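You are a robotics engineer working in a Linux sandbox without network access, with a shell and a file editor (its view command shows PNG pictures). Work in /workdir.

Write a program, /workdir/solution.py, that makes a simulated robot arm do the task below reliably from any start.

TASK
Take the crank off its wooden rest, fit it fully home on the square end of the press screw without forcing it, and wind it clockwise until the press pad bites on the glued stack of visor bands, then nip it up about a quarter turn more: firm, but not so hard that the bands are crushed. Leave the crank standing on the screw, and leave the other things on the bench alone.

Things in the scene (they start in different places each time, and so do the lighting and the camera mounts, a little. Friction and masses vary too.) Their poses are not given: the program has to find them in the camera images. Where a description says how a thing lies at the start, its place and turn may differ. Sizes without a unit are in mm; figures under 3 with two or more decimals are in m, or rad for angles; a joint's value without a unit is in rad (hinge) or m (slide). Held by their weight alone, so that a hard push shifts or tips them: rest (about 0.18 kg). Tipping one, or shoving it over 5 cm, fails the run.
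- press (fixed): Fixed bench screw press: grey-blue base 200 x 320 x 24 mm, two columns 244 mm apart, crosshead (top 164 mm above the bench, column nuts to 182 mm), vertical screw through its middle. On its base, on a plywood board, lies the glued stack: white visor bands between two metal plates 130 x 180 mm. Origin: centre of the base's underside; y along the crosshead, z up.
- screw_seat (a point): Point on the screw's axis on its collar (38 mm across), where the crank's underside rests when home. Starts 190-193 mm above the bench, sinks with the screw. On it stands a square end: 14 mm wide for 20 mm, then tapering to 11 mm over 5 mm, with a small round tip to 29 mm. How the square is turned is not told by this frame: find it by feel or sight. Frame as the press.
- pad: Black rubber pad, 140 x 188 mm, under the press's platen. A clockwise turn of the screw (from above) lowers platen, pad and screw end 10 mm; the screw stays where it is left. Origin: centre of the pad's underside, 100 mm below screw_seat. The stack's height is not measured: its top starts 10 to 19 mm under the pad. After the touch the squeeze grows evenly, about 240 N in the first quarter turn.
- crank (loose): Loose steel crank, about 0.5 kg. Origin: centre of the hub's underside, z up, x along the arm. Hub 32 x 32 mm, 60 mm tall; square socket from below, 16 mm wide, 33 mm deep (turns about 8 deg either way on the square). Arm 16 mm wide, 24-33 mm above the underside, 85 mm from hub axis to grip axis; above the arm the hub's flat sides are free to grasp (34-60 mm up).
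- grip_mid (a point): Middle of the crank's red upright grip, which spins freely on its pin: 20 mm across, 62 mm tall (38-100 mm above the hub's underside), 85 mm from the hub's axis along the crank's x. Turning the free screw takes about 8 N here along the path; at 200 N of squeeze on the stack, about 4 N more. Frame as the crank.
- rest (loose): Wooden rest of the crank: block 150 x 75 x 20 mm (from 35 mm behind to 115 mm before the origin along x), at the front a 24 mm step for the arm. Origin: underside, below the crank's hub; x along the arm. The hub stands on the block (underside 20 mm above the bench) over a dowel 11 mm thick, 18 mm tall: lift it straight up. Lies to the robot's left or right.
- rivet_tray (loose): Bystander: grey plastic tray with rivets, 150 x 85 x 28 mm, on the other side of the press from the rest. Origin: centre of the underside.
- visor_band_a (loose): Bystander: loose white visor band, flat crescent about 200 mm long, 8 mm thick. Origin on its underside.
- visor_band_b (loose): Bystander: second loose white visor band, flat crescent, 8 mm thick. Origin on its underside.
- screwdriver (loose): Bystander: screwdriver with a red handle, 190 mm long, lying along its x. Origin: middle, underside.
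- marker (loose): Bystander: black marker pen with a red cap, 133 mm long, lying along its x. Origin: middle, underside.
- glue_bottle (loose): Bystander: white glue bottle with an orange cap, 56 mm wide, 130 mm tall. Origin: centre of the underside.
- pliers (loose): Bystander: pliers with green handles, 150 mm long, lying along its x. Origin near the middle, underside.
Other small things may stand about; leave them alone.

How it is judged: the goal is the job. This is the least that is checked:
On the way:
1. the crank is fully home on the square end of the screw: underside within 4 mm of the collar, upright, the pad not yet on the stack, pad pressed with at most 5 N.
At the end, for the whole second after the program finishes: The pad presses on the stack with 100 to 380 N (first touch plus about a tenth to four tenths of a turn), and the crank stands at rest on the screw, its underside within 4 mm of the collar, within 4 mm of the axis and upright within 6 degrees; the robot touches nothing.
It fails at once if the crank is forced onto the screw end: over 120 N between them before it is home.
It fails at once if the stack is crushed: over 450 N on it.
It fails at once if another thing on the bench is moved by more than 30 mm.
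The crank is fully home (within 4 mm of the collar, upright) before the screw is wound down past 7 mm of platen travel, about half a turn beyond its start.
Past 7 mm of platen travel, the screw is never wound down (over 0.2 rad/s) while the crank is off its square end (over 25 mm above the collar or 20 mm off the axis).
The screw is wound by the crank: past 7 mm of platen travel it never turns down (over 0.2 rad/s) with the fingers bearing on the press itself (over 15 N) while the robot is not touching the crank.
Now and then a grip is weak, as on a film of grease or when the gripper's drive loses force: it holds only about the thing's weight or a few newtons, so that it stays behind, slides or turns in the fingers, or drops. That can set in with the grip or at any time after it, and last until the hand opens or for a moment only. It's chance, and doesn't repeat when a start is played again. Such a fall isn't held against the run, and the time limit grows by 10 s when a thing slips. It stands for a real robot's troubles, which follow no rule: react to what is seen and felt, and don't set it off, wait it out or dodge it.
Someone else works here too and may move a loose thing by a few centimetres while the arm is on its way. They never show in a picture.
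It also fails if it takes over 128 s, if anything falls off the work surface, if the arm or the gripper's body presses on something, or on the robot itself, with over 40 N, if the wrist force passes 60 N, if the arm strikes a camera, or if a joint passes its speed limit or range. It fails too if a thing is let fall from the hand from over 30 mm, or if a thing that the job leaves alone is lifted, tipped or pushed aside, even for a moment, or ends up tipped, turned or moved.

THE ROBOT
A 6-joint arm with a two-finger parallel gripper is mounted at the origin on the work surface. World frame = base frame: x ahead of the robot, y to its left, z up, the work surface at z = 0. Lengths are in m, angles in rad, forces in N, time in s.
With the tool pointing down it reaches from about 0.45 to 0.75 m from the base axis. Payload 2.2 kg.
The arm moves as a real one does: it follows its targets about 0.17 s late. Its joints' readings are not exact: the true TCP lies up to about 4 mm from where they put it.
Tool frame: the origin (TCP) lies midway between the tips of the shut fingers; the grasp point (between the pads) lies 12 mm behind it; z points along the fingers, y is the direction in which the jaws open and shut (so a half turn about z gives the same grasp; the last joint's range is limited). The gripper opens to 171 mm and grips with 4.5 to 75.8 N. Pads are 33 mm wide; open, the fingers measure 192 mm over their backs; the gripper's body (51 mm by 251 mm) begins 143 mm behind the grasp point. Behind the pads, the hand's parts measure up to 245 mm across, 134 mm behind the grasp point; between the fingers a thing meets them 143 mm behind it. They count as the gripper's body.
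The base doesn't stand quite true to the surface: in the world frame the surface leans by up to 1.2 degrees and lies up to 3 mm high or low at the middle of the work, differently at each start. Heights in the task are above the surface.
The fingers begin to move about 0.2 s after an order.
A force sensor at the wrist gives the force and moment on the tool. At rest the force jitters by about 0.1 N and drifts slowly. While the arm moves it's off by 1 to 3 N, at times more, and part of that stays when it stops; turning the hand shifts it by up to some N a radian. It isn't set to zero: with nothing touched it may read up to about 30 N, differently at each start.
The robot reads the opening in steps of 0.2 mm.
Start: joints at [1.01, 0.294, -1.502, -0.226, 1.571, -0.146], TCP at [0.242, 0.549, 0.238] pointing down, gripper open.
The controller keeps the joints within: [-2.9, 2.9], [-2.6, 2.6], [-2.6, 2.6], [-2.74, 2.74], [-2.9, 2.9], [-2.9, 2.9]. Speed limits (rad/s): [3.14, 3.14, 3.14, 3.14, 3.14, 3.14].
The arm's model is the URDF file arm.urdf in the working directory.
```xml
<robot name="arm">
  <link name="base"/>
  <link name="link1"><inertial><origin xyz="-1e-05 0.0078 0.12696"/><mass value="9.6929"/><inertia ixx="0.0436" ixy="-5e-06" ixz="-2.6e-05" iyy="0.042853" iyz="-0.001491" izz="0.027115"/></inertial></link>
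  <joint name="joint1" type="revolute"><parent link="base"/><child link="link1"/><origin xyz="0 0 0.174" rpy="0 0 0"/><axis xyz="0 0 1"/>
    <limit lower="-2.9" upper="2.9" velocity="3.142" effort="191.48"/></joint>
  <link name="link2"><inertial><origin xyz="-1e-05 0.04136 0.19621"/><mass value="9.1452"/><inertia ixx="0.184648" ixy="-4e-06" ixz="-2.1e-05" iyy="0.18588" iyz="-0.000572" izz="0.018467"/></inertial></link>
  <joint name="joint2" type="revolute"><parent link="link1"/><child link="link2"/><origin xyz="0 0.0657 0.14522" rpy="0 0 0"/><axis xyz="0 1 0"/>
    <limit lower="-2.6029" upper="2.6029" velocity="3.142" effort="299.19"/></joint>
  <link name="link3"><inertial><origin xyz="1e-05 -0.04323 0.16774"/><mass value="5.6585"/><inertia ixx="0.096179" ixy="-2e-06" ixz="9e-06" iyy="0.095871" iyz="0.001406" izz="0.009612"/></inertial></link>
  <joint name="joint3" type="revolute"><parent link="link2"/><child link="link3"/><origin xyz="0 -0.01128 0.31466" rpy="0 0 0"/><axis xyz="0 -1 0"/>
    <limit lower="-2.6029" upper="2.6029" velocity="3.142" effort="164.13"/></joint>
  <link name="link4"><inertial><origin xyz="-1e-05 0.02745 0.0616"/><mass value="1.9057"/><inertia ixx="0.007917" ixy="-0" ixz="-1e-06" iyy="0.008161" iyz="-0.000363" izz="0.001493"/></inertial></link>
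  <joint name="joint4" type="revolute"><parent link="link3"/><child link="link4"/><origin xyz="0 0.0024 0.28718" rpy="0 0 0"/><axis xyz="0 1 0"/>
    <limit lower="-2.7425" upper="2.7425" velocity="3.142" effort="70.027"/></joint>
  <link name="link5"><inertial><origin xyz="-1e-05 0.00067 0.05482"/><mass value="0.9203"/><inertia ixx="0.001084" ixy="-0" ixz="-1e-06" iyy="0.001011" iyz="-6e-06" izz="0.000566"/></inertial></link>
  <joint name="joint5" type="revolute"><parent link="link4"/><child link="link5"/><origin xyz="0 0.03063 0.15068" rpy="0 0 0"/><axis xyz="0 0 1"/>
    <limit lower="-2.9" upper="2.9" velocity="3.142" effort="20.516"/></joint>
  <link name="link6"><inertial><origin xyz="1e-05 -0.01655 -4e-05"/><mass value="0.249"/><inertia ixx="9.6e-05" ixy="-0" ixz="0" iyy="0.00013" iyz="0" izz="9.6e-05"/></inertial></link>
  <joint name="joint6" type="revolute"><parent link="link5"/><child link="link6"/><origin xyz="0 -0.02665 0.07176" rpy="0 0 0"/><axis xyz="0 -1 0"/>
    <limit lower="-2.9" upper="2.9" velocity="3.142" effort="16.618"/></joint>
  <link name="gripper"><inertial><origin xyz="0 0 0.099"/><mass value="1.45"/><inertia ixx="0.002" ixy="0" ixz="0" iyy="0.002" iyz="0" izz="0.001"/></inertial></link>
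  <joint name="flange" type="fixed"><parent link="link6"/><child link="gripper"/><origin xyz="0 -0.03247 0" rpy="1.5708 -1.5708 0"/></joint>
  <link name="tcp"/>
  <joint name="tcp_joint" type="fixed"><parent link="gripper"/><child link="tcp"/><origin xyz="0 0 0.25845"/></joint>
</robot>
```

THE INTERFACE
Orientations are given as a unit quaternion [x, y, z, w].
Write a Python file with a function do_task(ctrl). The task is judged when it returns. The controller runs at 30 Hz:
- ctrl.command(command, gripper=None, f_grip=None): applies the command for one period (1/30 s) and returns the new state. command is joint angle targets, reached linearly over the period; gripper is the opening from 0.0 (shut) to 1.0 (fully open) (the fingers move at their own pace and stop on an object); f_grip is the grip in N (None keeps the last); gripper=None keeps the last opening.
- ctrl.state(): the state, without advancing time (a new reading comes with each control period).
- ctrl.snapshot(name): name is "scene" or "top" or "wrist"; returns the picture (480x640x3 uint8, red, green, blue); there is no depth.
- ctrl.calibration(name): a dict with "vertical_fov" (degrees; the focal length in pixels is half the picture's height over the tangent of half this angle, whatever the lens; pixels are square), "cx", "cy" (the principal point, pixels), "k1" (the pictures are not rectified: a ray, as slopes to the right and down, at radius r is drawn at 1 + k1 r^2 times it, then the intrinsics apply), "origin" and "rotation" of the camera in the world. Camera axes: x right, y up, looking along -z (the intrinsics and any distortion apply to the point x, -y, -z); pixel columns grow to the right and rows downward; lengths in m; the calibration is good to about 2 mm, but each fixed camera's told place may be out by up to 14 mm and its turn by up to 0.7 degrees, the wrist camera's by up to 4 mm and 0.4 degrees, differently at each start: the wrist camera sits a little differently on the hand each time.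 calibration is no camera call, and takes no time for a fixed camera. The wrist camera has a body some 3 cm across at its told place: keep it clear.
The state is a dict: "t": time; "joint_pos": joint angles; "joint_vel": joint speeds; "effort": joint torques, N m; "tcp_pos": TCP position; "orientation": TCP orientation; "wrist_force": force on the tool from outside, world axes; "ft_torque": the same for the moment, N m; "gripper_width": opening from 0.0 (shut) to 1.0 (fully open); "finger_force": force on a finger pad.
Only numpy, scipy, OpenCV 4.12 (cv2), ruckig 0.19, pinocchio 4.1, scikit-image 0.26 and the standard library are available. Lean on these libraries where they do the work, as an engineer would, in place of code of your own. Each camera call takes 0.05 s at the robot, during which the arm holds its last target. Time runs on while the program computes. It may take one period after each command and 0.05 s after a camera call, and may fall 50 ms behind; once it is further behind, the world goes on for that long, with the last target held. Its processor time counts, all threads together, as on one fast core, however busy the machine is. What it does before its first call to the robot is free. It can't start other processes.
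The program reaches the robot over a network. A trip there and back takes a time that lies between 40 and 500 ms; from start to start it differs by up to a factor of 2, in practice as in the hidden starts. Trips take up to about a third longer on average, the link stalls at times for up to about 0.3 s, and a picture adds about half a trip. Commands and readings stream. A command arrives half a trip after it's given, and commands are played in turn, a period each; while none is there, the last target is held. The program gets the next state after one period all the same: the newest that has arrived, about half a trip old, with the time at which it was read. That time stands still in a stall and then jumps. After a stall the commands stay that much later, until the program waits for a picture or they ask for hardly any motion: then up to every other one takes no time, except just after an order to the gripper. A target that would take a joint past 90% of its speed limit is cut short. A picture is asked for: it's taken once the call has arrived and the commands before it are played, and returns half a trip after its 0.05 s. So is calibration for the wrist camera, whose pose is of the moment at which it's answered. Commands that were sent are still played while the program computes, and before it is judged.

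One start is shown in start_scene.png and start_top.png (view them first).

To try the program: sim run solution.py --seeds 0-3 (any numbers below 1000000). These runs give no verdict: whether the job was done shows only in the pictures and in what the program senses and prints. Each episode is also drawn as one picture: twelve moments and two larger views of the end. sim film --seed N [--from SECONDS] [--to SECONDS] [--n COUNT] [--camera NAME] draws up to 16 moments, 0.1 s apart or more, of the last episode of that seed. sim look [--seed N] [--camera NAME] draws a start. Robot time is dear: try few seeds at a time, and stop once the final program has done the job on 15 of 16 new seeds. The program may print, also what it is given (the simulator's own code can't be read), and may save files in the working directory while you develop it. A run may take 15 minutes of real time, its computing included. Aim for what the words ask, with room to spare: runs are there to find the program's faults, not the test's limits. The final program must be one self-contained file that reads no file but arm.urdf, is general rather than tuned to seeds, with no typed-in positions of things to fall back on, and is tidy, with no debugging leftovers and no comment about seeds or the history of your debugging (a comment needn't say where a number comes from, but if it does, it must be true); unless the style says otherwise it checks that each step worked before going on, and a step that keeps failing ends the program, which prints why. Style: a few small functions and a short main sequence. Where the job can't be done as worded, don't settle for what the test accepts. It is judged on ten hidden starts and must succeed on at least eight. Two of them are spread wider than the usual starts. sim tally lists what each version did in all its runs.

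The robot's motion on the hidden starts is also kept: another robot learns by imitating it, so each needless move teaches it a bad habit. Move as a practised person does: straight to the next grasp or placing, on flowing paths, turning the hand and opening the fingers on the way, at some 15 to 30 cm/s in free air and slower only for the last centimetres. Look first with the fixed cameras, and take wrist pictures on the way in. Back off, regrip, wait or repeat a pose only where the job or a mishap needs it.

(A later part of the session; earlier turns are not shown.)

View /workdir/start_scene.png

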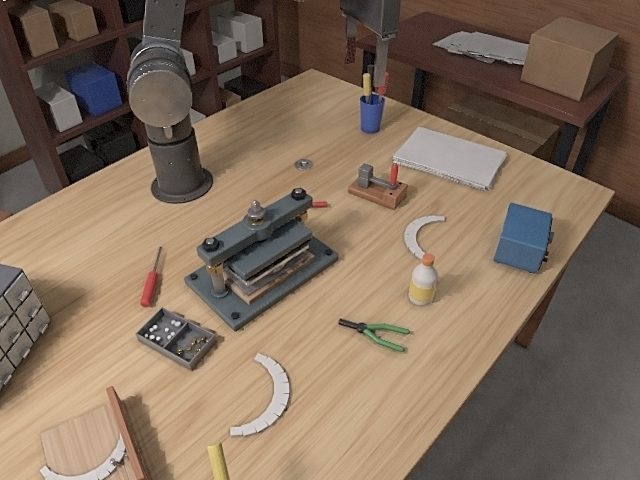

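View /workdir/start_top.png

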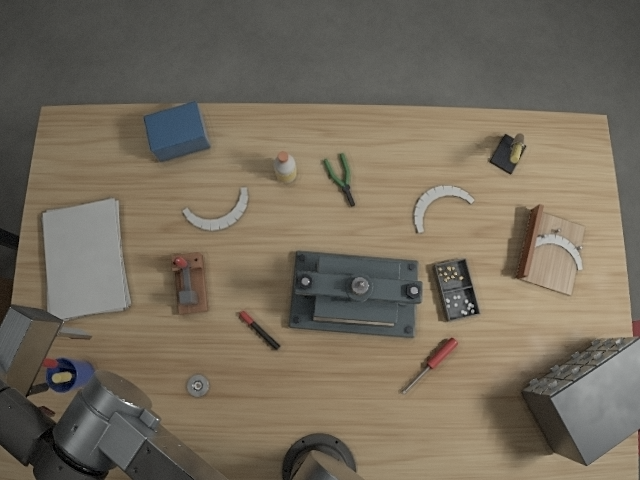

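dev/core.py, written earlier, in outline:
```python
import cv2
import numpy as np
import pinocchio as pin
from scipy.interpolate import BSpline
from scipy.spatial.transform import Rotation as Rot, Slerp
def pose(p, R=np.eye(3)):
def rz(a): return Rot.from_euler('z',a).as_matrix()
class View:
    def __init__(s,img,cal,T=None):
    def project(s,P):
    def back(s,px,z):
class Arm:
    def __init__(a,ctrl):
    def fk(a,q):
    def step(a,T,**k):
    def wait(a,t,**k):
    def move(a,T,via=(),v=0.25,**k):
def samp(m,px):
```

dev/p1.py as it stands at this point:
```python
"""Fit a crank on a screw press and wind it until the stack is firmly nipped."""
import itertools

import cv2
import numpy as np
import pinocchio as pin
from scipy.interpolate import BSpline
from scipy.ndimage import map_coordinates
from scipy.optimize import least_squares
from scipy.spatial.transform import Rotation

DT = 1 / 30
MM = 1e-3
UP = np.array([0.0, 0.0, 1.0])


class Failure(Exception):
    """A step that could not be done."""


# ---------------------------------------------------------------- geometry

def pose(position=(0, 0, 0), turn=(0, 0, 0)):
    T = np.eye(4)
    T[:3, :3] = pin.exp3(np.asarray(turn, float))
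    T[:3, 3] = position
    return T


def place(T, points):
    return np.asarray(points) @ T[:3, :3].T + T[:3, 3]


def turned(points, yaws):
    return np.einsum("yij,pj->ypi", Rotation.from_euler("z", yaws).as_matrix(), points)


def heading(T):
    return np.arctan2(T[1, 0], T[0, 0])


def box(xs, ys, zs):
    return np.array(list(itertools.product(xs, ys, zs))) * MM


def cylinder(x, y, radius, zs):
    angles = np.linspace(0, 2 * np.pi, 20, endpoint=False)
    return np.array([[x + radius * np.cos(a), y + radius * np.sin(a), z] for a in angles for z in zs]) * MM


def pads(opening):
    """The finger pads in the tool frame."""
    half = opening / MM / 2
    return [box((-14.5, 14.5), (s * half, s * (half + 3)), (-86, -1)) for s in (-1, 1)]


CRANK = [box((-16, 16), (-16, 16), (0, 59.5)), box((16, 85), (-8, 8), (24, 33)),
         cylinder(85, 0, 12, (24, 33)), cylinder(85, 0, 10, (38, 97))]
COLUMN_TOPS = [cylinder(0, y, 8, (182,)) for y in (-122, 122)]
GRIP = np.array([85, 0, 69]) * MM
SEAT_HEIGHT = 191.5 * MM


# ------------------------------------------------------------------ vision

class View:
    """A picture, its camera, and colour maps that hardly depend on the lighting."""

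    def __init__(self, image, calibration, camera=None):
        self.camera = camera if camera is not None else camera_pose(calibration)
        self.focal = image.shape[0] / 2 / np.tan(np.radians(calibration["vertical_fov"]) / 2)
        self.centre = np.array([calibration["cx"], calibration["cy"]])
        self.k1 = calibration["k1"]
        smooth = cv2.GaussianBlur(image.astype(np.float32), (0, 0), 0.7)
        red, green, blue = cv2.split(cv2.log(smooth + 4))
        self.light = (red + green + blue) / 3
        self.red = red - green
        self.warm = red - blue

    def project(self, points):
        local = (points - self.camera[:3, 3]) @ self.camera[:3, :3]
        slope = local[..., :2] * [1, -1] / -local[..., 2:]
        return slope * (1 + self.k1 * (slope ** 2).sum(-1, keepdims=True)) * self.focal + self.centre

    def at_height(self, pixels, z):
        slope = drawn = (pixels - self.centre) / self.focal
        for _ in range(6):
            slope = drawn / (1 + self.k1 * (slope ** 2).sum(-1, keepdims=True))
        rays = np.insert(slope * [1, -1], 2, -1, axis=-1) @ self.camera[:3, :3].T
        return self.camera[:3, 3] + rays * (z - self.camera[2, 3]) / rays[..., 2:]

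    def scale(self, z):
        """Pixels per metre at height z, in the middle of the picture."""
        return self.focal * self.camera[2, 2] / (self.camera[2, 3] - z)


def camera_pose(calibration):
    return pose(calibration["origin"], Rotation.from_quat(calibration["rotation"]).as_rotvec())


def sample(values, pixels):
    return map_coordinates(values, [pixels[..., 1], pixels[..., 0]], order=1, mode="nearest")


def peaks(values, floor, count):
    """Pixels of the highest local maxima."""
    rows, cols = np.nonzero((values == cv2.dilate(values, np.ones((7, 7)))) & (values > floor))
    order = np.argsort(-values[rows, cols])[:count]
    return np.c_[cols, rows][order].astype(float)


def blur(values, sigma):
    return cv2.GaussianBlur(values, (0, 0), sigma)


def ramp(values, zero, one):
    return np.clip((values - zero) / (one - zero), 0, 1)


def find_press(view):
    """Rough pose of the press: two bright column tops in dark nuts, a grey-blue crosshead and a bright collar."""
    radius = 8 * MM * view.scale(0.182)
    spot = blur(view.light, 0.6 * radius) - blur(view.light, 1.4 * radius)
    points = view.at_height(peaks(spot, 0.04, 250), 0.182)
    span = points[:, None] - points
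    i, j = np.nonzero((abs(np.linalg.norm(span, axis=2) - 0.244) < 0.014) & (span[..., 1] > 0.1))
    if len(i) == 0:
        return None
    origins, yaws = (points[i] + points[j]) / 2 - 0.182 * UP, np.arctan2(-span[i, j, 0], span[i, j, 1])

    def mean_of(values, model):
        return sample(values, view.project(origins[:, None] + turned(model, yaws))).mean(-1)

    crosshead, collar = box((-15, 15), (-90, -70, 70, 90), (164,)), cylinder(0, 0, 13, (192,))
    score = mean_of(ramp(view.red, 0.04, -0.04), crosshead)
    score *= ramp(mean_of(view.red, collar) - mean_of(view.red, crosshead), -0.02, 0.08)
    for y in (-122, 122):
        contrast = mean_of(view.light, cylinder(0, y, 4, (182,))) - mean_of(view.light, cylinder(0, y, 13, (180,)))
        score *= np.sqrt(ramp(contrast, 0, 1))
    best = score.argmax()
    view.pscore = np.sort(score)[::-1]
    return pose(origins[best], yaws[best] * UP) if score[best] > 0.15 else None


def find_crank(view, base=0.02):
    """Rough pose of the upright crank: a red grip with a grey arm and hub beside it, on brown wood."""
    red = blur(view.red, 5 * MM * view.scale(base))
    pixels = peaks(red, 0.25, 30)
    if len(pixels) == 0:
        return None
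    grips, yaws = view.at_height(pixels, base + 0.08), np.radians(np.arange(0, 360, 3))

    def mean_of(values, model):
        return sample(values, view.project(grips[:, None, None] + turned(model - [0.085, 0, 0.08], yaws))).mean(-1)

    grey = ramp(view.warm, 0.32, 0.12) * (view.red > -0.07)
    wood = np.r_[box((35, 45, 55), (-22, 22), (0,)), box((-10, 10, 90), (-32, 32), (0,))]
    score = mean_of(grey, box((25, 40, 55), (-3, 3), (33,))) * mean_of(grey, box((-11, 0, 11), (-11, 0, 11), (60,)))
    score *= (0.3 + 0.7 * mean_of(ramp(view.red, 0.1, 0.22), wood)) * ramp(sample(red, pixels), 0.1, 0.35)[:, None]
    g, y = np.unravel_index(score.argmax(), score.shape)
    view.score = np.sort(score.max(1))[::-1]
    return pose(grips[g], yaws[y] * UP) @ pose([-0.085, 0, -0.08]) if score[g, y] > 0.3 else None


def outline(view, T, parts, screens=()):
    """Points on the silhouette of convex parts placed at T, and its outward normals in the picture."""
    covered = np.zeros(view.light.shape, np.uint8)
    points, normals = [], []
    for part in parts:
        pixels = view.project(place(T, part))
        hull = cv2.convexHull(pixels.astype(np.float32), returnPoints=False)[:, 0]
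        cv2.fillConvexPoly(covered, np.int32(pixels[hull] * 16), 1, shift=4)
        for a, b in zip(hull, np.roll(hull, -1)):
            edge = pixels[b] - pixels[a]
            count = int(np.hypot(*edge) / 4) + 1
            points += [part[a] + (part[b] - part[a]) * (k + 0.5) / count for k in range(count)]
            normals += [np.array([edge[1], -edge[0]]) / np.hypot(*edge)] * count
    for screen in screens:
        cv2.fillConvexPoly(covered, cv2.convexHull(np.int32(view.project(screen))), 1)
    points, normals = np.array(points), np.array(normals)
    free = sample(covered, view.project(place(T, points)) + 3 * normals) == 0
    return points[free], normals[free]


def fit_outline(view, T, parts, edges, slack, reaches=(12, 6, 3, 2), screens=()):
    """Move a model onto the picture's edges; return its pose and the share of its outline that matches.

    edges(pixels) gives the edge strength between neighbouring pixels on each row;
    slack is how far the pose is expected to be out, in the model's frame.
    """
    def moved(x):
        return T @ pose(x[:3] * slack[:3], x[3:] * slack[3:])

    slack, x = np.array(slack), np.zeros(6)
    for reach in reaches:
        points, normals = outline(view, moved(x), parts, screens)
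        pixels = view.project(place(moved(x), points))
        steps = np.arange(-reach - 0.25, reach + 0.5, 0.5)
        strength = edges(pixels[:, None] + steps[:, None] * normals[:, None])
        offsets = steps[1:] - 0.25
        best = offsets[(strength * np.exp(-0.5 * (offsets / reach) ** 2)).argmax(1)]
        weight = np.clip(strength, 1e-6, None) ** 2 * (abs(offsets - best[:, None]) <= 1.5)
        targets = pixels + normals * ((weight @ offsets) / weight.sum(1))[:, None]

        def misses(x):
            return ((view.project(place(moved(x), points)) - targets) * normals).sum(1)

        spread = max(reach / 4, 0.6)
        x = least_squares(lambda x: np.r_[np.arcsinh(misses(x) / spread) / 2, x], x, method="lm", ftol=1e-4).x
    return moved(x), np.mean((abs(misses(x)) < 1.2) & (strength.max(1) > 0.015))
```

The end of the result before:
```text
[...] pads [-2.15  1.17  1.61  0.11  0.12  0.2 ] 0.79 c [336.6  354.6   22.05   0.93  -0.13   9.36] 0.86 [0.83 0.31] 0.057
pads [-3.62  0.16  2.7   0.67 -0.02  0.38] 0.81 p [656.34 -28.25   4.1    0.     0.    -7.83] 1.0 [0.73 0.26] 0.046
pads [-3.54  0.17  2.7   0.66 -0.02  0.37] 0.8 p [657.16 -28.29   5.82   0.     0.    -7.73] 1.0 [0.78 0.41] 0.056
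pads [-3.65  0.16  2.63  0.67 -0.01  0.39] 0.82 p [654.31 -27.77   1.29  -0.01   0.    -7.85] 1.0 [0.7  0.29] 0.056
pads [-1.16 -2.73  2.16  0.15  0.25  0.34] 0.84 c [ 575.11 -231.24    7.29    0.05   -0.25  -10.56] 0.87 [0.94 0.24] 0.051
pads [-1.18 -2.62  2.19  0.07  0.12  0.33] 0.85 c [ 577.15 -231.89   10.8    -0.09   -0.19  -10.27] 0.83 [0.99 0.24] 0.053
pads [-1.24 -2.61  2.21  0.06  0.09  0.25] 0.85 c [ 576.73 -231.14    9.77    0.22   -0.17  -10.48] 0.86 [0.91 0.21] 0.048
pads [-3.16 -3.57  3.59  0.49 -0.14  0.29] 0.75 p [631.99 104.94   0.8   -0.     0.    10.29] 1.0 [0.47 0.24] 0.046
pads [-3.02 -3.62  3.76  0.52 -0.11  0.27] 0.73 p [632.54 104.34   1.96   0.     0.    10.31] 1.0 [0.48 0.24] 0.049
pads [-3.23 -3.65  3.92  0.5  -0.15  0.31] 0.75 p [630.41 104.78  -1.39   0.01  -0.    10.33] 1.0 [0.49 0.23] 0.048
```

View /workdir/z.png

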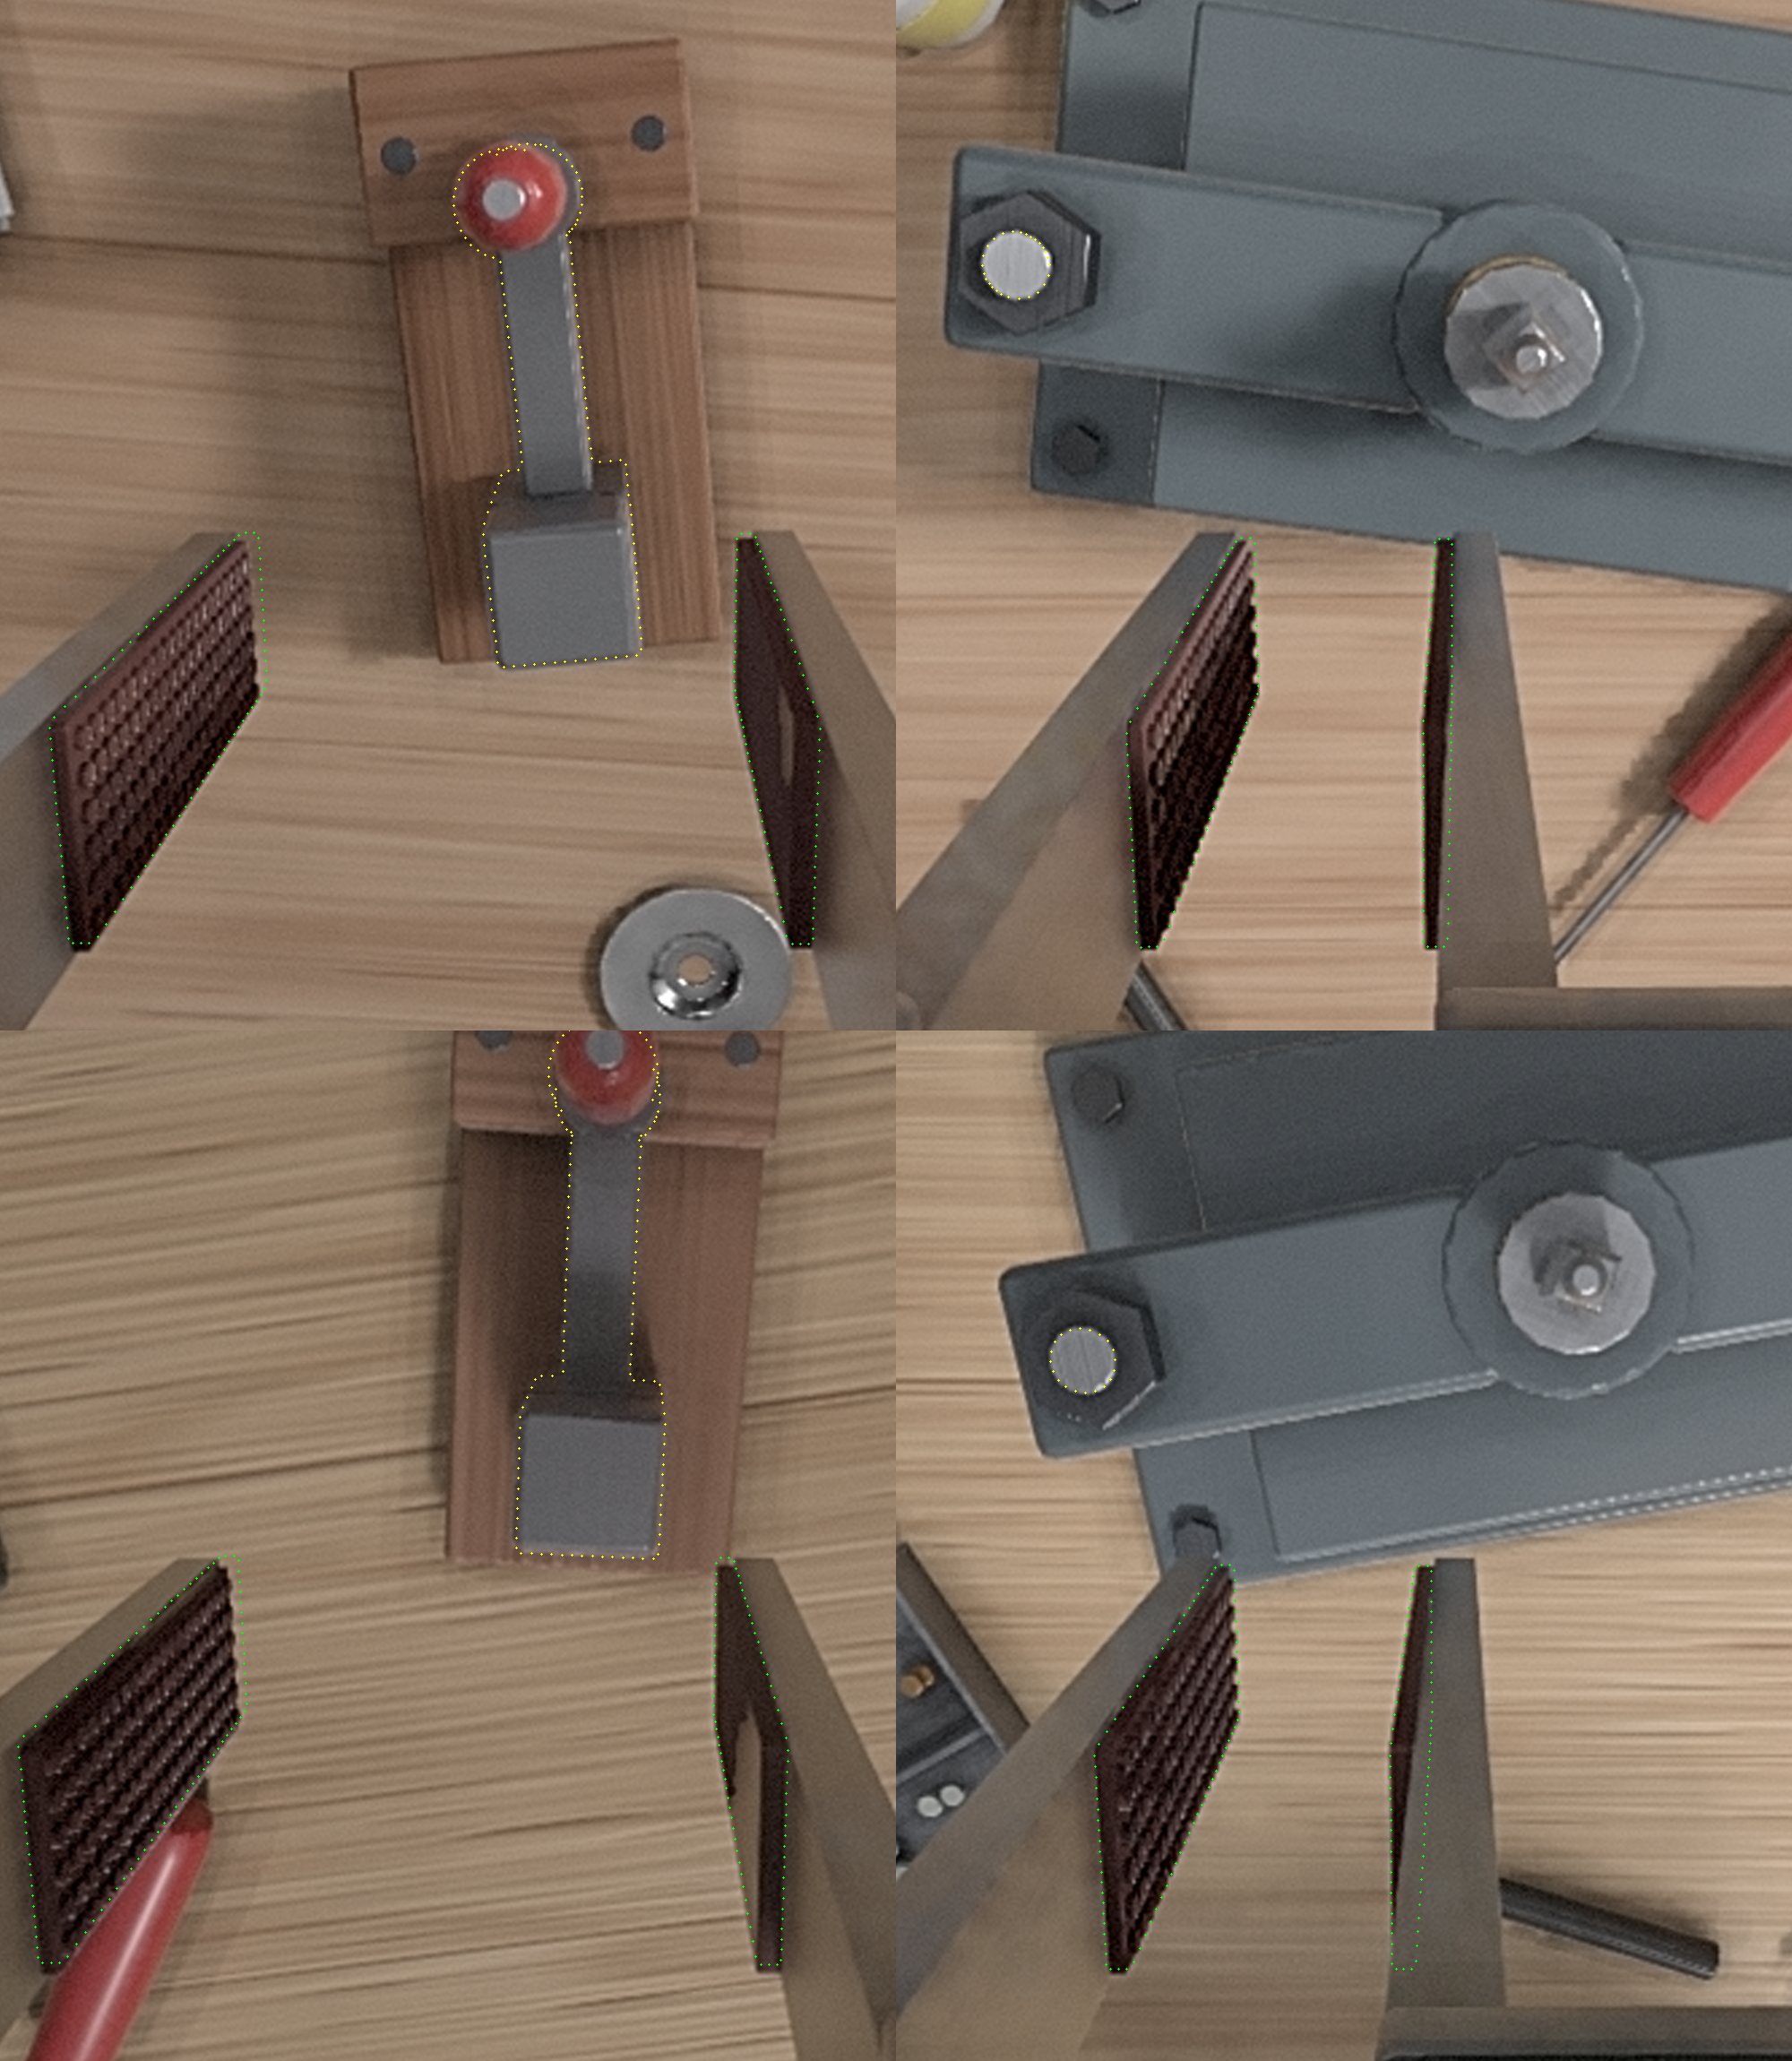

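```bash
cd /workdir; cat > dev/explore2.py <<'E'
import sys,pickle,time;sys.path.insert(0,'dev')
from core import *
import p1
def do_task(ctrl):
    a=Arm(ctrl);shots=[]
    top=(ctrl.snapshot('top'),ctrl.calibration('top'));wc=ctrl.calibration('wrist')
    p=p1.find_press(p1.View(*top))[:3,3]
    M=np.linalg.inv(a.fk(ctrl.state()['joint_pos']))@View(top[0],wc).T
    def shot(name,w=.6):
        a.wait(w);im=ctrl.snapshot('wrist');s=ctrl.state();shots.append((name,im,a.fk(s['joint_pos'])@M,a.fk(s['joint_pos']),s,a.T))
    def at(off,yaw=0):return pose(p+rz(yaw)@off,rz(yaw)@DOWN)
    a.move(at([-.04,.03,.28]),via=[(a.T[:3,3]+p)/2*[1,1,0]+[0,0,.36]],gripper=.4);shot('p',.1);shot('p')
    a.move(at([-.08,.03,.28]));shot('p',.1);shot('p')
    a.move(at([-.04,.03,.28]));shot('p')
    a.move(at([-.04,.03,.33]));shot('p')
    a.move(at([-.04,.03,.28]));shot('p')
    a.move(at([-.08,.02,.30],.45));shot('p')
    a.move(at([-.08,.02,.30],-.45));shot('p')
    a.move(at([-.08,.02,.30],-2.9),gripper=.6);shot('p')
    pickle.dump(dict(top=top,wc=wc,shots=shots,log=a.log),open('dev/e2_%d.pkl'%int(time.time()*1000),'wb'))
E
sim run dev/explore2.py --seeds 3-4
cat > dev/t3.py <<'E'
import sys,pickle,glob,time;sys.path.insert(0,'dev')
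from p1 import *
np.set_printoptions(precision=2,suppress=True,linewidth=200)
def pr(T):return np.r_[T[:3,3]*1e3,np.degrees(pin.log3(T[:3,:3]))]
for fn in sorted(glob.glob('dev/e2_*.pkl')):
    d=pickle.load(open(fn,'rb'))
    for n,im,Tc,Tt,s,Tcmd in d['shots']:
        V=View(im,d['wc'],Tc);lin=np.exp(V.light)/100
        C=find_press(V)
        if C is None:print('none');continue
        C,q=fit_outline(V,C,COLUMN_TOPS,lambda px:-np.diff(sample(lin,px)),[.01,.01,.01,.002,.002,.1],(6,3,2))
        print(n,pr(C),round(q,2),'track',pr(np.linalg.inv(Tcmd)@Tt),s['wrist_force'],s['ft_torque'])
    print()
E
python dev/t3.py
```

```text
seed 3: ran (21.47 s)
  peaks (forces smoothed over 0.04 s; joint_speed as a share of its limit): {'wrist_N': 1.57, 'joint_speed': 0.45}
seed 4: ran (22.49 s)
  peaks (forces smoothed over 0.04 s; joint_speed as a share of its limit): {'wrist_N': 1.66, 'joint_speed': 0.45}
seed 3 drawn, picture: /workdir/pics/film_6_3.png
seed 4 drawn, picture: /workdir/pics/film_6_4.png
2 run
p [528.68  -9.52  -3.34   0.     0.    -7.13] 1.0 track [-0.08 -0.44 -0.24  0.    0.02 -0.05] [ 4.47 -1.27  0.42] [-0.03 -0.04 -0.01]
p [527.96  -8.43  -3.38   0.     0.    -7.01] 1.0 track [ 0.01 -0.04 -0.    0.01  0.   -0.  ] [ 4.36 -1.24  0.17] [-0.03 -0.04 -0.01]
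p [524.68  -8.6   -4.94   0.     0.    -7.09] 1.0 track [ 0.7   0.03 -0.34 -0.    0.05  0.01] [ 4.38 -0.97  0.2 ] [-0.03 -0.04 -0.  ]
p [527.94  -8.51  -3.43   0.     0.    -7.09] 1.0 track [ 0.  0. -0.  0.  0.  0.] [ 4.64 -1.37  0.24] [-0.03 -0.04  0.  ]
p [528.05  -8.43  -3.48   0.     0.    -7.01] 1.0 track [-0.04  0.01 -0.06 -0.    0.01 -0.  ] [ 4.47 -1.47  0.07] [-0.03 -0.03  0.01]
p [527.93  -8.28  -3.26   0.     0.    -7.01] 1.0 track [-0.04  0.    0.2   0.   -0.02 -0.  ] [ 4.39 -1.37  0.06] [-0.01 -0.03 -0.  ]
p [527.86  -8.39  -3.58   0.     0.    -7.02] 1.0 track [ 0.05  0.02 -0.13 -0.    0.01 -0.  ] [ 4.61 -1.42  0.14] [-0.03 -0.03  0.  ]
p [527.99  -8.97  -3.     0.     0.    -7.09] 1.0 track [ 0.05 -0.06  0.09  0.   -0.01 -0.01] [ 4.58 -0.91 -0.02] [-0.01 -0.04 -0.02]
p [528.09  -8.03  -3.21  -0.     0.    -7.08] 1.0 track [-0.03  0.05  0.03 -0.   -0.01  0.  ] [ 4.44 -2.1   0.1 ] [-0.03 -0.04  0.01]
p [529.71  -8.64  -3.15  -0.    -0.    -7.09] 1.0 track [-0.   -0.01  0.07 -0.    0.01  0.  ] [ 2.13 -0.68  0.22] [-0.03 -0.    0.01]

p [548.2  -20.61  -1.76   0.     0.    -5.48] 1.0 track [-0.05 -0.25 -0.18 -0.    0.01 -0.03] [-10.73   2.67  -3.17] [ 0.07  0.32 -0.1 ]
p [547.27 -18.88  -1.86   0.     0.    -5.28] 1.0 track [ 0.01  0.01 -0.02 -0.    0.    0.  ] [-10.81   2.86  -3.31] [ 0.09  0.32 -0.1 ]
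p [543.59 -18.95  -3.64   0.     0.    -5.28] 1.0 track [ 0.62  0.07 -0.26 -0.01  0.04  0.01] [-10.65   2.23  -3.42] [ 0.07  0.31 -0.1 ]
p [547.21 -18.83  -1.96   0.     0.    -5.26] 1.0 track [ 0.01 -0.    0.    0.    0.    0.  ] [-10.73   2.52  -3.31] [ 0.08  0.32 -0.09]
p [547.36 -18.88  -1.94   0.     0.    -5.28] 1.0 track [-0.02 -0.02 -0.05  0.    0.01 -0.  ] [-11.04   2.38  -3.17] [ 0.07  0.33 -0.1 ]
p [547.24 -18.78  -1.61  -0.     0.    -5.28] 1.0 track [-0.03 -0.02  0.2   0.01 -0.02 -0.  ] [-10.59   2.74  -3.46] [ 0.08  0.33 -0.1 ]
p [547.14 -18.87  -2.07   0.     0.    -5.28] 1.0 track [ 0.05 -0.03 -0.11  0.    0.01 -0.  ] [-10.94   2.7   -3.17] [ 0.07  0.32 -0.1 ]
p [547.22 -18.99  -1.71   0.     0.    -5.28] 0.98 track [ 0.01  0.    0.07 -0.01 -0.01 -0.01] [-11.21   1.41  -3.35] [ 0.05  0.34 -0.11]
p [547.24 -18.64  -2.02  -0.     0.    -5.27] 1.0 track [-0.05 -0.01  0.03  0.01 -0.01  0.  ] [-9.82  3.31 -3.3 ] [ 0.09  0.29 -0.05]
p [547.51 -18.76  -1.76  -0.    -0.    -5.28] 1.0 track [-0.01  0.01  0.07 -0.    0.    0.  ] [-5.21 -0.06 -3.15] [-0.06  0.21  0.05]
```

```bash
cd /workdir; cat > dev/t4.py <<'E'
import sys,pickle,glob,time;sys.path.insert(0,'dev')
from p1 import *
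np.set_printoptions(precision=2,suppress=True,linewidth=200)
def pr(T):return np.r_[T[:3,3]*1e3,np.degrees(pin.log3(T[:3,:3]))]
inv=np.linalg.inv
def padm(w,g):
    h=w*500
    return [box((g[0]-g[1],g[0]+g[1]),(-h-g[4],-h-g[5]),(g[2],g[3])),box((g[0]-g[1],g[0]+g[1]),(h+g[6],h+g[7]),(g[2],g[3]))]
data=[];cols=[]
for k,fn in enumerate(sorted(glob.glob('dev/ex_*.pkl'))+sorted(glob.glob('dev/e2_*.pkl'))):
    d=pickle.load(open(fn,'rb'))
    for i,sh in enumerate(d['shots']):
        n,im,Tc,Tt=sh[:4];M=inv(Tt)@Tc
        if k<2 and i<3 or k>=2 and i in(1,7,9): data.append((k,View(im,d['wc'],M),M,.0855 if k<2 else sh[4]['gripper_width']*.171))
        if k>=2 and i not in(0,2):
            V=View(im,d['wc'],Tc);lin=np.exp(V.light)/100
            C,q=fit_outline(V,find_press(V),COLUMN_TOPS,lambda px:-np.diff(sample(lin,px)),[.01,.01,.01,.002,.002,.1],(6,3,2))
            cols.append((k,V,Tt,M,V.project(place(C,[[0,-.122,.182],[0,.122,.182]])),C))
x=np.r_[np.zeros(24),0,14.5,-86,-1,0.5,3,0,3,np.zeros(12)]
C0={k:C for k,*_,C in cols}
def E(x,k):return pose(x[k*6:k*6+3]*.002,x[k*6+3:k*6+6]*.003)
for reach in(16,8,4,3,2,2):
    obs=[]
    for k,V,M,w in data:
        V.camera=M@E(x,k);P=padm(w,x[24:32]);lin=np.exp(V.light)/100
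        for j in(0,1):
            pts,nr=outline(V,np.eye(4),[P[j]]);lo,hi=P[j].min(0),P[j].max(0);fr=(pts-lo)/(hi-lo)
            px=V.project(pts);st=np.arange(-reach-.25,reach+.5,.5);S=np.diff(sample(lin,px[:,None]+st[:,None]*nr[:,None]));of=st[1:]-.25
            b=of[(S*np.exp(-.5*(of/reach)**2)).argmax(1)];W=np.clip(S,1e-6,None)**2*(abs(of-b[:,None])<=1.5)
            obs.append((k,V,M,w,j,fr,nr,px+nr*((W@of)/W.sum(1))[:,None]))
    def res(x):
        r=[x[:24],x[32:][[3,4,9,10]]*100]
        for k,V,M,w,j,fr,nr,tg in obs:
            V.camera=M@E(x,k);P=padm(w,x[24:32])[j];lo,hi=P.min(0),P.max(0)
            r.append(np.arcsinh(((V.project(lo+fr*(hi-lo))-tg)*nr).sum(1)/max(reach/4,.6))/4)
        for k,V,Tt,M,px,_ in cols:
            V.camera=Tt@M@E(x,k);y=x[32+(k-2)*6:][:6]
            r.append((V.project(place(C0[k]@pose(y[:3]*1e-3,y[3:]*.01),[[0,-.122,.182],[0,.122,.182]]))-px).ravel()/.15)
        return np.concatenate(r)
    x=least_squares(res,x,method='lm').x
    print(x[24:32])
for k in range(4):print(pr(M@E(x,k)@inv(M)),pr(E(x,k)))
print(res(x)[-32:]*.15)
d=pickle.load(open(fn,'rb'))
for T,s in d['log'][150:215]:print(round(s['t'],3),(T[:3,3]*1e3),s['tcp_pos']*1e3)
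E
python dev/t4.py
```

```text
[  0.14  15.34 -83.1   -1.53   1.28   3.16   0.22   2.83]
[  0.34  15.25 -83.24  -1.81   1.07   3.09  -0.11   2.76]
[  0.52  15.24 -83.49  -2.35   0.86   2.98  -0.26   2.69]
[  0.57  15.26 -83.52  -2.27   0.85   2.97  -0.28   2.67]
[  0.56  15.29 -83.48  -2.09   0.88   2.99  -0.27   2.67]
[  0.57  15.29 -83.49  -2.09   0.88   2.99  -0.28   2.67]
[ 2.98 -1.28  1.25 -0.16  0.1   0.09] [-1.84  2.69 -0.47  0.1  -0.14 -0.12]
[ 2.1   2.41  0.71 -0.09 -0.01 -0.1 ] [ 1.9   2.3  -0.19 -0.01 -0.11  0.08]
[ 0.76 -0.17  1.6  -0.19  0.05 -0.11] [-1.13  0.91 -1.29  0.05 -0.21  0.07]
[ 0.03 -0.33 -3.04 -0.09  0.08  0.06] [-0.64 -1.03  3.04  0.08 -0.08 -0.08]
[-0.02  0.    0.01  0.05  0.01 -0.01 -0.02 -0.13  0.    0.16 -0.03  0.2  -0.09  0.02  0.15  0.09  0.13 -0.16 -0.1  -0.11 -0.18 -0.13 -0.01 -0.04  0.17  0.02  0.03 -0.02  0.04  0.06 -0.07  0.02]
7.333 [458.53  13.61 280.  ] [458.79  13.55 279.8 ]
7.367 [458.53  13.61 280.  ] [458.75  13.55 279.75]
7.4 [458.53  13.61 280.  ] [458.7   13.56 279.74]
7.425 [458.53  13.61 280.  ] [458.68  13.57 279.75]
7.458 [458.53  13.61 280.  ] [458.64  13.57 279.78]
7.483 [458.53  13.61 280.  ] [458.64  13.57 279.81]
7.525 [458.53  13.61 280.  ] [458.62  13.58 279.86]
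7.567 [458.53  13.61 280.  ] [458.61  13.58 279.9 ]
7.6 [458.53  13.61 280.  ] [458.61  13.58 279.93]
7.625 [458.53  13.61 280.  ] [458.6   13.58 279.94]
7.667 [458.53  13.61 280.  ] [458.58  13.58 279.96]
7.7 [458.53  13.61 280.  ] [458.57  13.59 279.97]
7.733 [458.53  13.61 280.  ] [458.57  13.58 279.97]
7.767 [458.53  13.61 280.  ] [458.56  13.59 279.98]
7.792 [458.53  13.61 280.  ] [458.56  13.59 279.98]
8.333 [459.04  13.61 280.  ] [458.54  13.61 280.  ]
8.367 [460.48  13.61 280.  ] [458.54  13.61 280.  ]
8.4 [462.69  13.61 280.  ] [458.54  13.61 280.  ]
8.425 [465.55  13.61 280.  ] [458.54  13.61 280.  ]
8.467 [468.91  13.61 280.  ] [458.54  13.61 280.  ]
8.5 [472.61  13.61 280.  ] [458.54  13.61 280.  ]
8.533 [476.54  13.61 280.  ] [458.54  13.61 280.  ]
8.567 [480.53  13.61 280.  ] [458.54  13.61 280.  ]
8.6 [484.45  13.61 280.  ] [458.54  13.61 280.  ]
8.633 [488.16  13.61 280.  ] [458.54  13.61 280.  ]
8.667 [491.52  13.61 280.  ] [458.54  13.61 280.  ]
8.692 [494.37  13.61 280.  ] [458.54  13.61 280.  ]
8.733 [496.59  13.61 280.  ] [458.6   13.62 279.98]
8.767 [498.03  13.61 280.  ] [459.06  13.66 279.94]
8.8 [498.53  13.61 280.  ] [460.16  13.56 279.93]
8.833 [498.53  13.61 280.  ] [462.05  13.5  280.03]
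8.867 [498.53  13.61 280.  ] [464.69  13.48 280.24]
8.9 [498.53  13.61 280.  ] [467.85  13.4  280.42]
8.925 [498.53  13.61 280.  ] [470.41  13.36 280.45]
8.958 [498.53  13.61 280.  ] [473.94  13.33 280.31]
9.0 [498.53  13.61 280.  ] [478.33  13.3  279.91]
9.025 [498.53  13.61 280.  ] [480.96  13.3  279.64]
9.067 [498.53  13.61 280.  ] [485.2   13.28 279.23]
9.092 [498.53  13.61 280.  ] [487.52  13.24 279.  ]
9.133 [498.53  13.61 280.  ] [490.92  13.23 278.68]
9.158 [498.53  13.61 280.  ] [492.63  13.26 278.54]
9.192 [498.53  13.61 280.  ] [494.43  13.27 278.45]
9.225 [498.53  13.61 280.  ] [495.69  13.31 278.47]
9.267 [498.53  13.61 280.  ] [496.69  13.41 278.67]
9.292 [498.53  13.61 280.  ] [497.09  13.47 278.88]
9.333 [498.53  13.61 280.  ] [497.57  13.54 279.33]
9.367 [498.53  13.61 280.  ] [497.85  13.58 279.69]
9.392 [498.53  13.61 280.  ] [498.02  13.6  279.93]
9.908 [498.53  13.61 280.64] [498.51  13.62 280.04]
9.958 [498.53  13.61 282.43] [498.52  13.62 280.03]
9.992 [498.53  13.61 285.2 ] [498.52  13.62 280.02]
10.025 [498.53  13.61 288.77] [498.52  13.62 280.02]
10.058 [498.53  13.61 292.96] [498.52  13.62 280.01]
10.092 [498.53  13.61 297.6 ] [498.53  13.62 280.01]
10.125 [498.53  13.61 302.5 ] [498.53  13.62 280.01]
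10.158 [498.53  13.61 307.5 ] [498.53  13.62 280.  ]
10.192 [498.53  13.61 312.4 ] [498.53  13.62 280.01]
10.225 [498.53  13.61 317.04] [498.53  13.62 280.  ]
10.25 [498.53  13.61 321.23] [498.53  13.62 280.  ]
10.275 [498.53  13.61 324.8 ] [498.54  13.62 280.02]
10.317 [498.53  13.61 327.57] [498.62  13.62 280.26]
10.358 [498.53  13.61 329.36] [498.42  13.62 280.96]
10.392 [498.53  13.61 330.  ] [498.11  13.69 282.05]
10.425 [498.53  13.61 330.  ] [497.84  13.73 283.86]
10.45 [498.53  13.61 330.  ] [497.72  13.71 285.84]
```

```bash
cd /workdir; python - <<'E'
s=open('dev/p1.py').read()
a=s.index('def pads');b=s.index('CRANK =')
s=s[:a]+'''def pads(opening):
    """The finger pads in the tool frame, as their outlines show in the wrist camera."""
    half = opening / MM / 2
    return [box((-14.7, 15.9), ys, (-83.5, -2.1)) for ys in ((-half - 3, -half - 0.9), (half - 0.3, half + 2.7))]


'''+s[b:]
s+='''

def square_heading(view, press):
    """Heading of the screw's square end, modulo a quarter turn, from the straight edges of its shoulders."""
    yaws = np.radians(np.arange(0, 360, 1.5))
    along = np.linspace(-0.8, 0.8, 9)
    score = np.zeros(len(yaws))
    for half, z in ((7, 20), (5.5, 25)):
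        sides = [turned(box((half + out,), along * half, (z,)), yaws) + press[:3, 3] + SEAT_HEIGHT * UP
                 for out in np.arange(-1, 1.1, 0.25)]
        profile = sample(view.light, view.project(np.array(sides)))
        steps = profile[2:] - profile[:-2]
        score += np.sqrt(np.maximum(abs(steps.mean(-1)) - 0.5 * steps.std(-1), 0).max(0))
    score = score.reshape(4, -1).sum(0)
    score = sum(np.roll(score, k) for k in range(-3, 4))
    view.sq = score
    return yaws[score.argmax()]


# --------------------------------------------------------------------- arm

FULL_OPENING = 171 * MM
DOWN = pose(turn=(np.pi, 0, 0))
inv = np.linalg.inv


def shifted(T, offset):
    return pose(offset) @ T


class Arm:
    def __init__(self, ctrl):
        self.model = pin.buildModelFromUrdf("arm.urdf")
        self.data = self.model.createData()
        self.frame = self.model.getFrameId("tcp")
        self.ctrl = ctrl
        self.lens = ctrl.calibration("wrist")
        self.state = ctrl.state()
        self.joints = np.array(self.state["joint_pos"])
        self.target = self.tool
        self.mount = inv(self.tool) @ camera_pose(self.lens)
        self.forces = []

    def forward(self, joints):
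        pin.framesForwardKinematics(self.model, self.data, joints)
        return self.data.oMf[self.frame].homogeneous.copy()

    @property
    def tool(self):
        return self.forward(np.array(self.state["joint_pos"]))

    @property
    def opening(self):
        return self.state["gripper_width"] * FULL_OPENING

    def force(self, count=4):
        return np.mean(self.forces[-count:], axis=0)

    def step(self, T, opening=None, grip=None):
        q = self.joints
        for _ in range(4):
            now = self.forward(q)
            error = np.r_[T[:3, 3] - now[:3, 3], pin.log3(T[:3, :3] @ now[:3, :3].T)]
            J = pin.computeFrameJacobian(self.model, self.data, q, self.frame, pin.LOCAL_WORLD_ALIGNED)
            q = q + np.linalg.solve(J.T @ J + 1e-5 * np.eye(6), J.T @ error)
        self.joints, self.target = q, T
        self.state = self.ctrl.command(q, gripper=None if opening is None else opening / FULL_OPENING, f_grip=grip)
        self.forces.append(np.array(self.state["wrist_force"]))

    def hold(self, seconds, **fingers):
        for _ in range(round(seconds / DT)):
            self.step(self.target, **fingers)

    def move(self, goal, via=(), speed=0.3, **fingers):
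        start = self.target
        corners = np.array([start[:3, 3], *via, goal[:3, 3]])
        degree = min(len(corners) - 1, 2)
        knots = np.r_[[0] * degree, np.linspace(0, 1, len(corners) - degree + 1), [1] * degree]
        path = BSpline(knots, corners, degree)(np.linspace(0, 1, 300))
        length = np.r_[0, np.cumsum(np.linalg.norm(np.diff(path, axis=0), axis=1))]
        turn = pin.log3(goal[:3, :3] @ start[:3, :3].T)
        ramp_time = 0.5
        cruise = max(length[-1] / speed, np.linalg.norm(turn) / 1.2, 0.25)
        pace = np.convolve(np.ones(round(cruise / DT)), np.hanning(round(ramp_time / DT) + 2)[1:-1])
        for share in np.cumsum(pace) / pace.sum():
            T = pose(turn=share * turn) @ start
            T[:3, 3] = [np.interp(share * length[-1], length, axis) for axis in path.T]
            self.step(T, **fingers)

    def look(self):
        self.hold(0.3)
        image = self.ctrl.snapshot("wrist")
        self.state = self.ctrl.state()
        return View(image, self.lens, self.tool @ self.mount)


def do_task(ctrl):
    arm = Arm(ctrl)
    top = View(ctrl.snapshot("top"), ctrl.calibration("top"))
    press, crank = find_press(top), find_crank(top)
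    print('top',pr(press),pr(crank))
    grasp = pose([0, 0, 0.034]) @ DOWN
    goal = shifted(crank @ grasp, 0.06 * UP)
    arm.move(goal, via=[np.r_[arm.target[:2, 3]*.7+goal[:2,3]*.3, 0.33], np.r_[goal[:2, 3], 0.33]], opening=0.07)
    view = arm.look()
    lin = np.exp(view.light) / 100
    F, q = fit_outline(view, arm.tool, pads(arm.opening), lambda px: np.diff(sample(lin, px)), [.003] * 3 + [.002] * 3, (16, 8, 3, 2))
    print('pads',pr(inv(arm.tool)@F),q)
    arm.mount = inv(F) @ view.camera
    view.camera = arm.tool @ arm.mount
    crank, q = fit_outline(view, find_crank(view), CRANK, lambda px: np.hypot(np.diff(sample(view.warm, px)), np.diff(sample(view.red, px))), [.01, .01, .005, .01, .01, .1])
    print('crank',pr(crank),q)
    level = pose(crank[:3, 3], heading(crank) * UP)
    arm.move(level @ grasp, via=[(level @ grasp)[:3, 3] + 0.045 * UP], speed=0.15, opening=0.055)
    arm.hold(0.9, opening=0, grip=40)
    held = inv(arm.tool) @ level
    print('held',pr(held),arm.opening,arm.state['finger_force'])
    look = pose(press[:3, 3], heading(press) * UP) @ pose([-0.035, 0.04, 0.25]) @ grasp
    here = arm.target[:3, 3]
    arm.move(look, via=[here + 0.1 * UP, np.r_[here[:2], 0.3]])
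    view = arm.look()
    lin = np.exp(view.light) / 100
    press, q = fit_outline(view, find_press(view), COLUMN_TOPS, lambda px: -np.diff(sample(lin, px)), [.01, .01, .01, .002, .002, .1], (6, 3, 2))
    sq = square_heading(view, press)
    print('press',pr(press),q,np.degrees(sq))
    h2, q = fit_outline(view, arm.tool @ held, CRANK, lambda px: np.hypot(np.diff(sample(view.light, px)), 2*np.diff(sample(view.red, px))), [.002, .001, .002, .01, .02, .01],(6,3,2))
    print('held2',pr(inv(held)@inv(arm.tool)@h2),q)
    yaw = heading(press) + (sq - heading(press) + np.pi / 4) % (np.pi / 2) - np.pi / 4
    seat = pose(press[:3, 3] + SEAT_HEIGHT * UP, yaw * UP)
    home = seat @ inv(held)
    arm.move(shifted(home, 0.036 * UP), via=[home[:3, 3] + 0.058 * UP], speed=0.15)
    arm.hold(0.5)
    zero = arm.force()
    mark('fit')
    while arm.force(2)[2] - zero[2] < 4 and arm.target[2, 3] > home[2, 3] - 0.008:
        arm.step(shifted(arm.target, -0.007 * DT * UP))
    height = arm.tool[2, 3] - home[2, 3]
    print('stop at', height)
    arm.hold(0.7)
    arm.move(shifted(home, height * UP))
    if height > 0.006:
        return
    seat = shifted(seat, height * UP)
    arm.hold(0.6, opening=0.05)
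    mark('regrip')
    goal = seat @ pose([0.085, 0, 0.052]) @ DOWN
    arm.move(goal, speed=0.15)
    arm.look()
    arm.hold(0.4)
    zero = arm.force(10)
    arm.hold(0.9, opening=0, grip=40)
    mark('wind',seat=seat,zero=zero)
    angle, rate, centre = 0, 0, seat[:3, 3] + 0.052 * UP
    hist = []
    while angle < 2.3 * 2 * np.pi:
        rate = min(rate + 2 * DT, 1.1)
        angle += rate * DT
        T = goal.copy()
        T[:3, 3] = centre + [0.085 * np.cos(yaw - angle), 0.085 * np.sin(yaw - angle), -0.01 * angle / 2 / np.pi]
        arm.step(T)
        r = arm.tool[:2, 3] - centre[:2]
        a = np.arctan2(r[1], r[0])
        f = arm.force(1) - zero
        hist.append((angle, f[0] * -np.sin(a) + f[1] * np.cos(a)))
        if np.linalg.norm(f) > 35:
            print('high'); break
        H = np.array(hist)
        if angle > 7 and H[-5:, 1].mean() - np.median(H[:, 1]) > 3.5:
            break
    print('angle', angle / 2 / np.pi)
    arm.hold(1)
    arm.hold(0.6, opening=0.05)
    arm.move(shifted(arm.target, 0.06 * UP), speed=0.15)
'''
open('dev/v1.py','w').write(s)
open('dev/hook.py','w').write('''

import pickle, time
np.set_printoptions(precision=2, suppress=True, linewidth=200)
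LOG = dict(steps=[], shots=[], marks=[], cal={})
def pr(T): return None if T is None else np.r_[T[:3,3]*1e3,np.degrees(pin.log3(T[:3,:3]))]
def mark(name, **k): LOG['marks'].append((name, len(LOG['steps']), k))
class Tap:
    def __init__(s, c): s.c = c
    def state(s): return s.c.state()
    def calibration(s, n):
        LOG['cal'][n] = s.c.calibration(n); return LOG['cal'][n]
    def snapshot(s, n):
        im = s.c.snapshot(n); LOG['shots'].append((n, im, s.c.state(), len(LOG['steps']))); return im
    def command(s, q, gripper=None, f_grip=None):
        st = s.c.command(q, gripper=gripper, f_grip=f_grip); LOG['steps'].append((np.array(q), gripper, f_grip, st)); return st
_do = do_task
def do_task(ctrl):
    try: _do(Tap(ctrl))
    finally:
        fn = 'dev/logs/%d.pkl' % int(time.time()*1000); print(fn); pickle.dump(LOG, open(fn, 'wb'))
''')
E
mkdir -p dev/logs; cat dev/v1.py dev/hook.py > dev/try1.py; sim run dev/try1.py --seeds 3-4
```

```text
seed 3: ran (15.84 s, 0.1 s of it while the program computed)
  peaks (forces smoothed over 0.04 s; joint_speed as a share of its limit): {'wrist_N': 22.91, 'joint_speed': 0.37}
  printed:
    top [532.02 -16.73  -0.     0.    -0.    -6.84] [417.  296.3  20.    0.    0.   18. ]
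    pads [-0.49  0.25 -1.67  0.09  0.03  0.05] 0.9209039548022598
    crank [417.85 305.11   4.74   0.63  -0.15  19.42] 0.891156462585034
    held [  -0.53   -0.24   34.53 -179.96    0.01   -0.12] 0.031835806790339524 39.970737900584936
    press [528.96  -9.12  -4.69   0.    -0.    -6.99] 1.0 19.5
    held2 [ 0.22  0.45  1.44  0.46  0.98 -0.2 ] 0.7821782178217822
    stop at 0.01690048443227532
    dev/logs/1799217618919.pkl
seed 4: ran (17.3 s, 0.1 s of it while the program computed)
  peaks (forces smoothed over 0.04 s; joint_speed as a share of its limit): {'wrist_N': 24.84, 'joint_speed': 0.31}
  printed:
    top [538.53 -16.39  -0.     0.    -0.    -5.49] [545.82 225.74  20.     0.     0.     0.  ]
    pads [ 0.07  0.44  3.08  0.01 -0.   -0.05] 0.877906976744186
    crank [555.54 228.38   5.56   0.69   0.43   1.05] 0.8289473684210527
    held [  -0.57   -0.12   34.63 -179.98    0.02   -0.13] 0.031835806790339524 39.938286837693795
    press [547.37 -19.33   1.38   0.     0.    -5.37] 1.0 57.00000000000001
    held2 [ 0.2   0.63  1.75  0.3  -0.54  0.04] 0.7846153846153846
    stop at 0.010235201881074268
    dev/logs/1799217618376.pkl
seed 3 drawn, picture: /workdir/pics/film_8_3.png
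seed 4 drawn, picture: /workdir/pics/film_8_4.png
2 run
```

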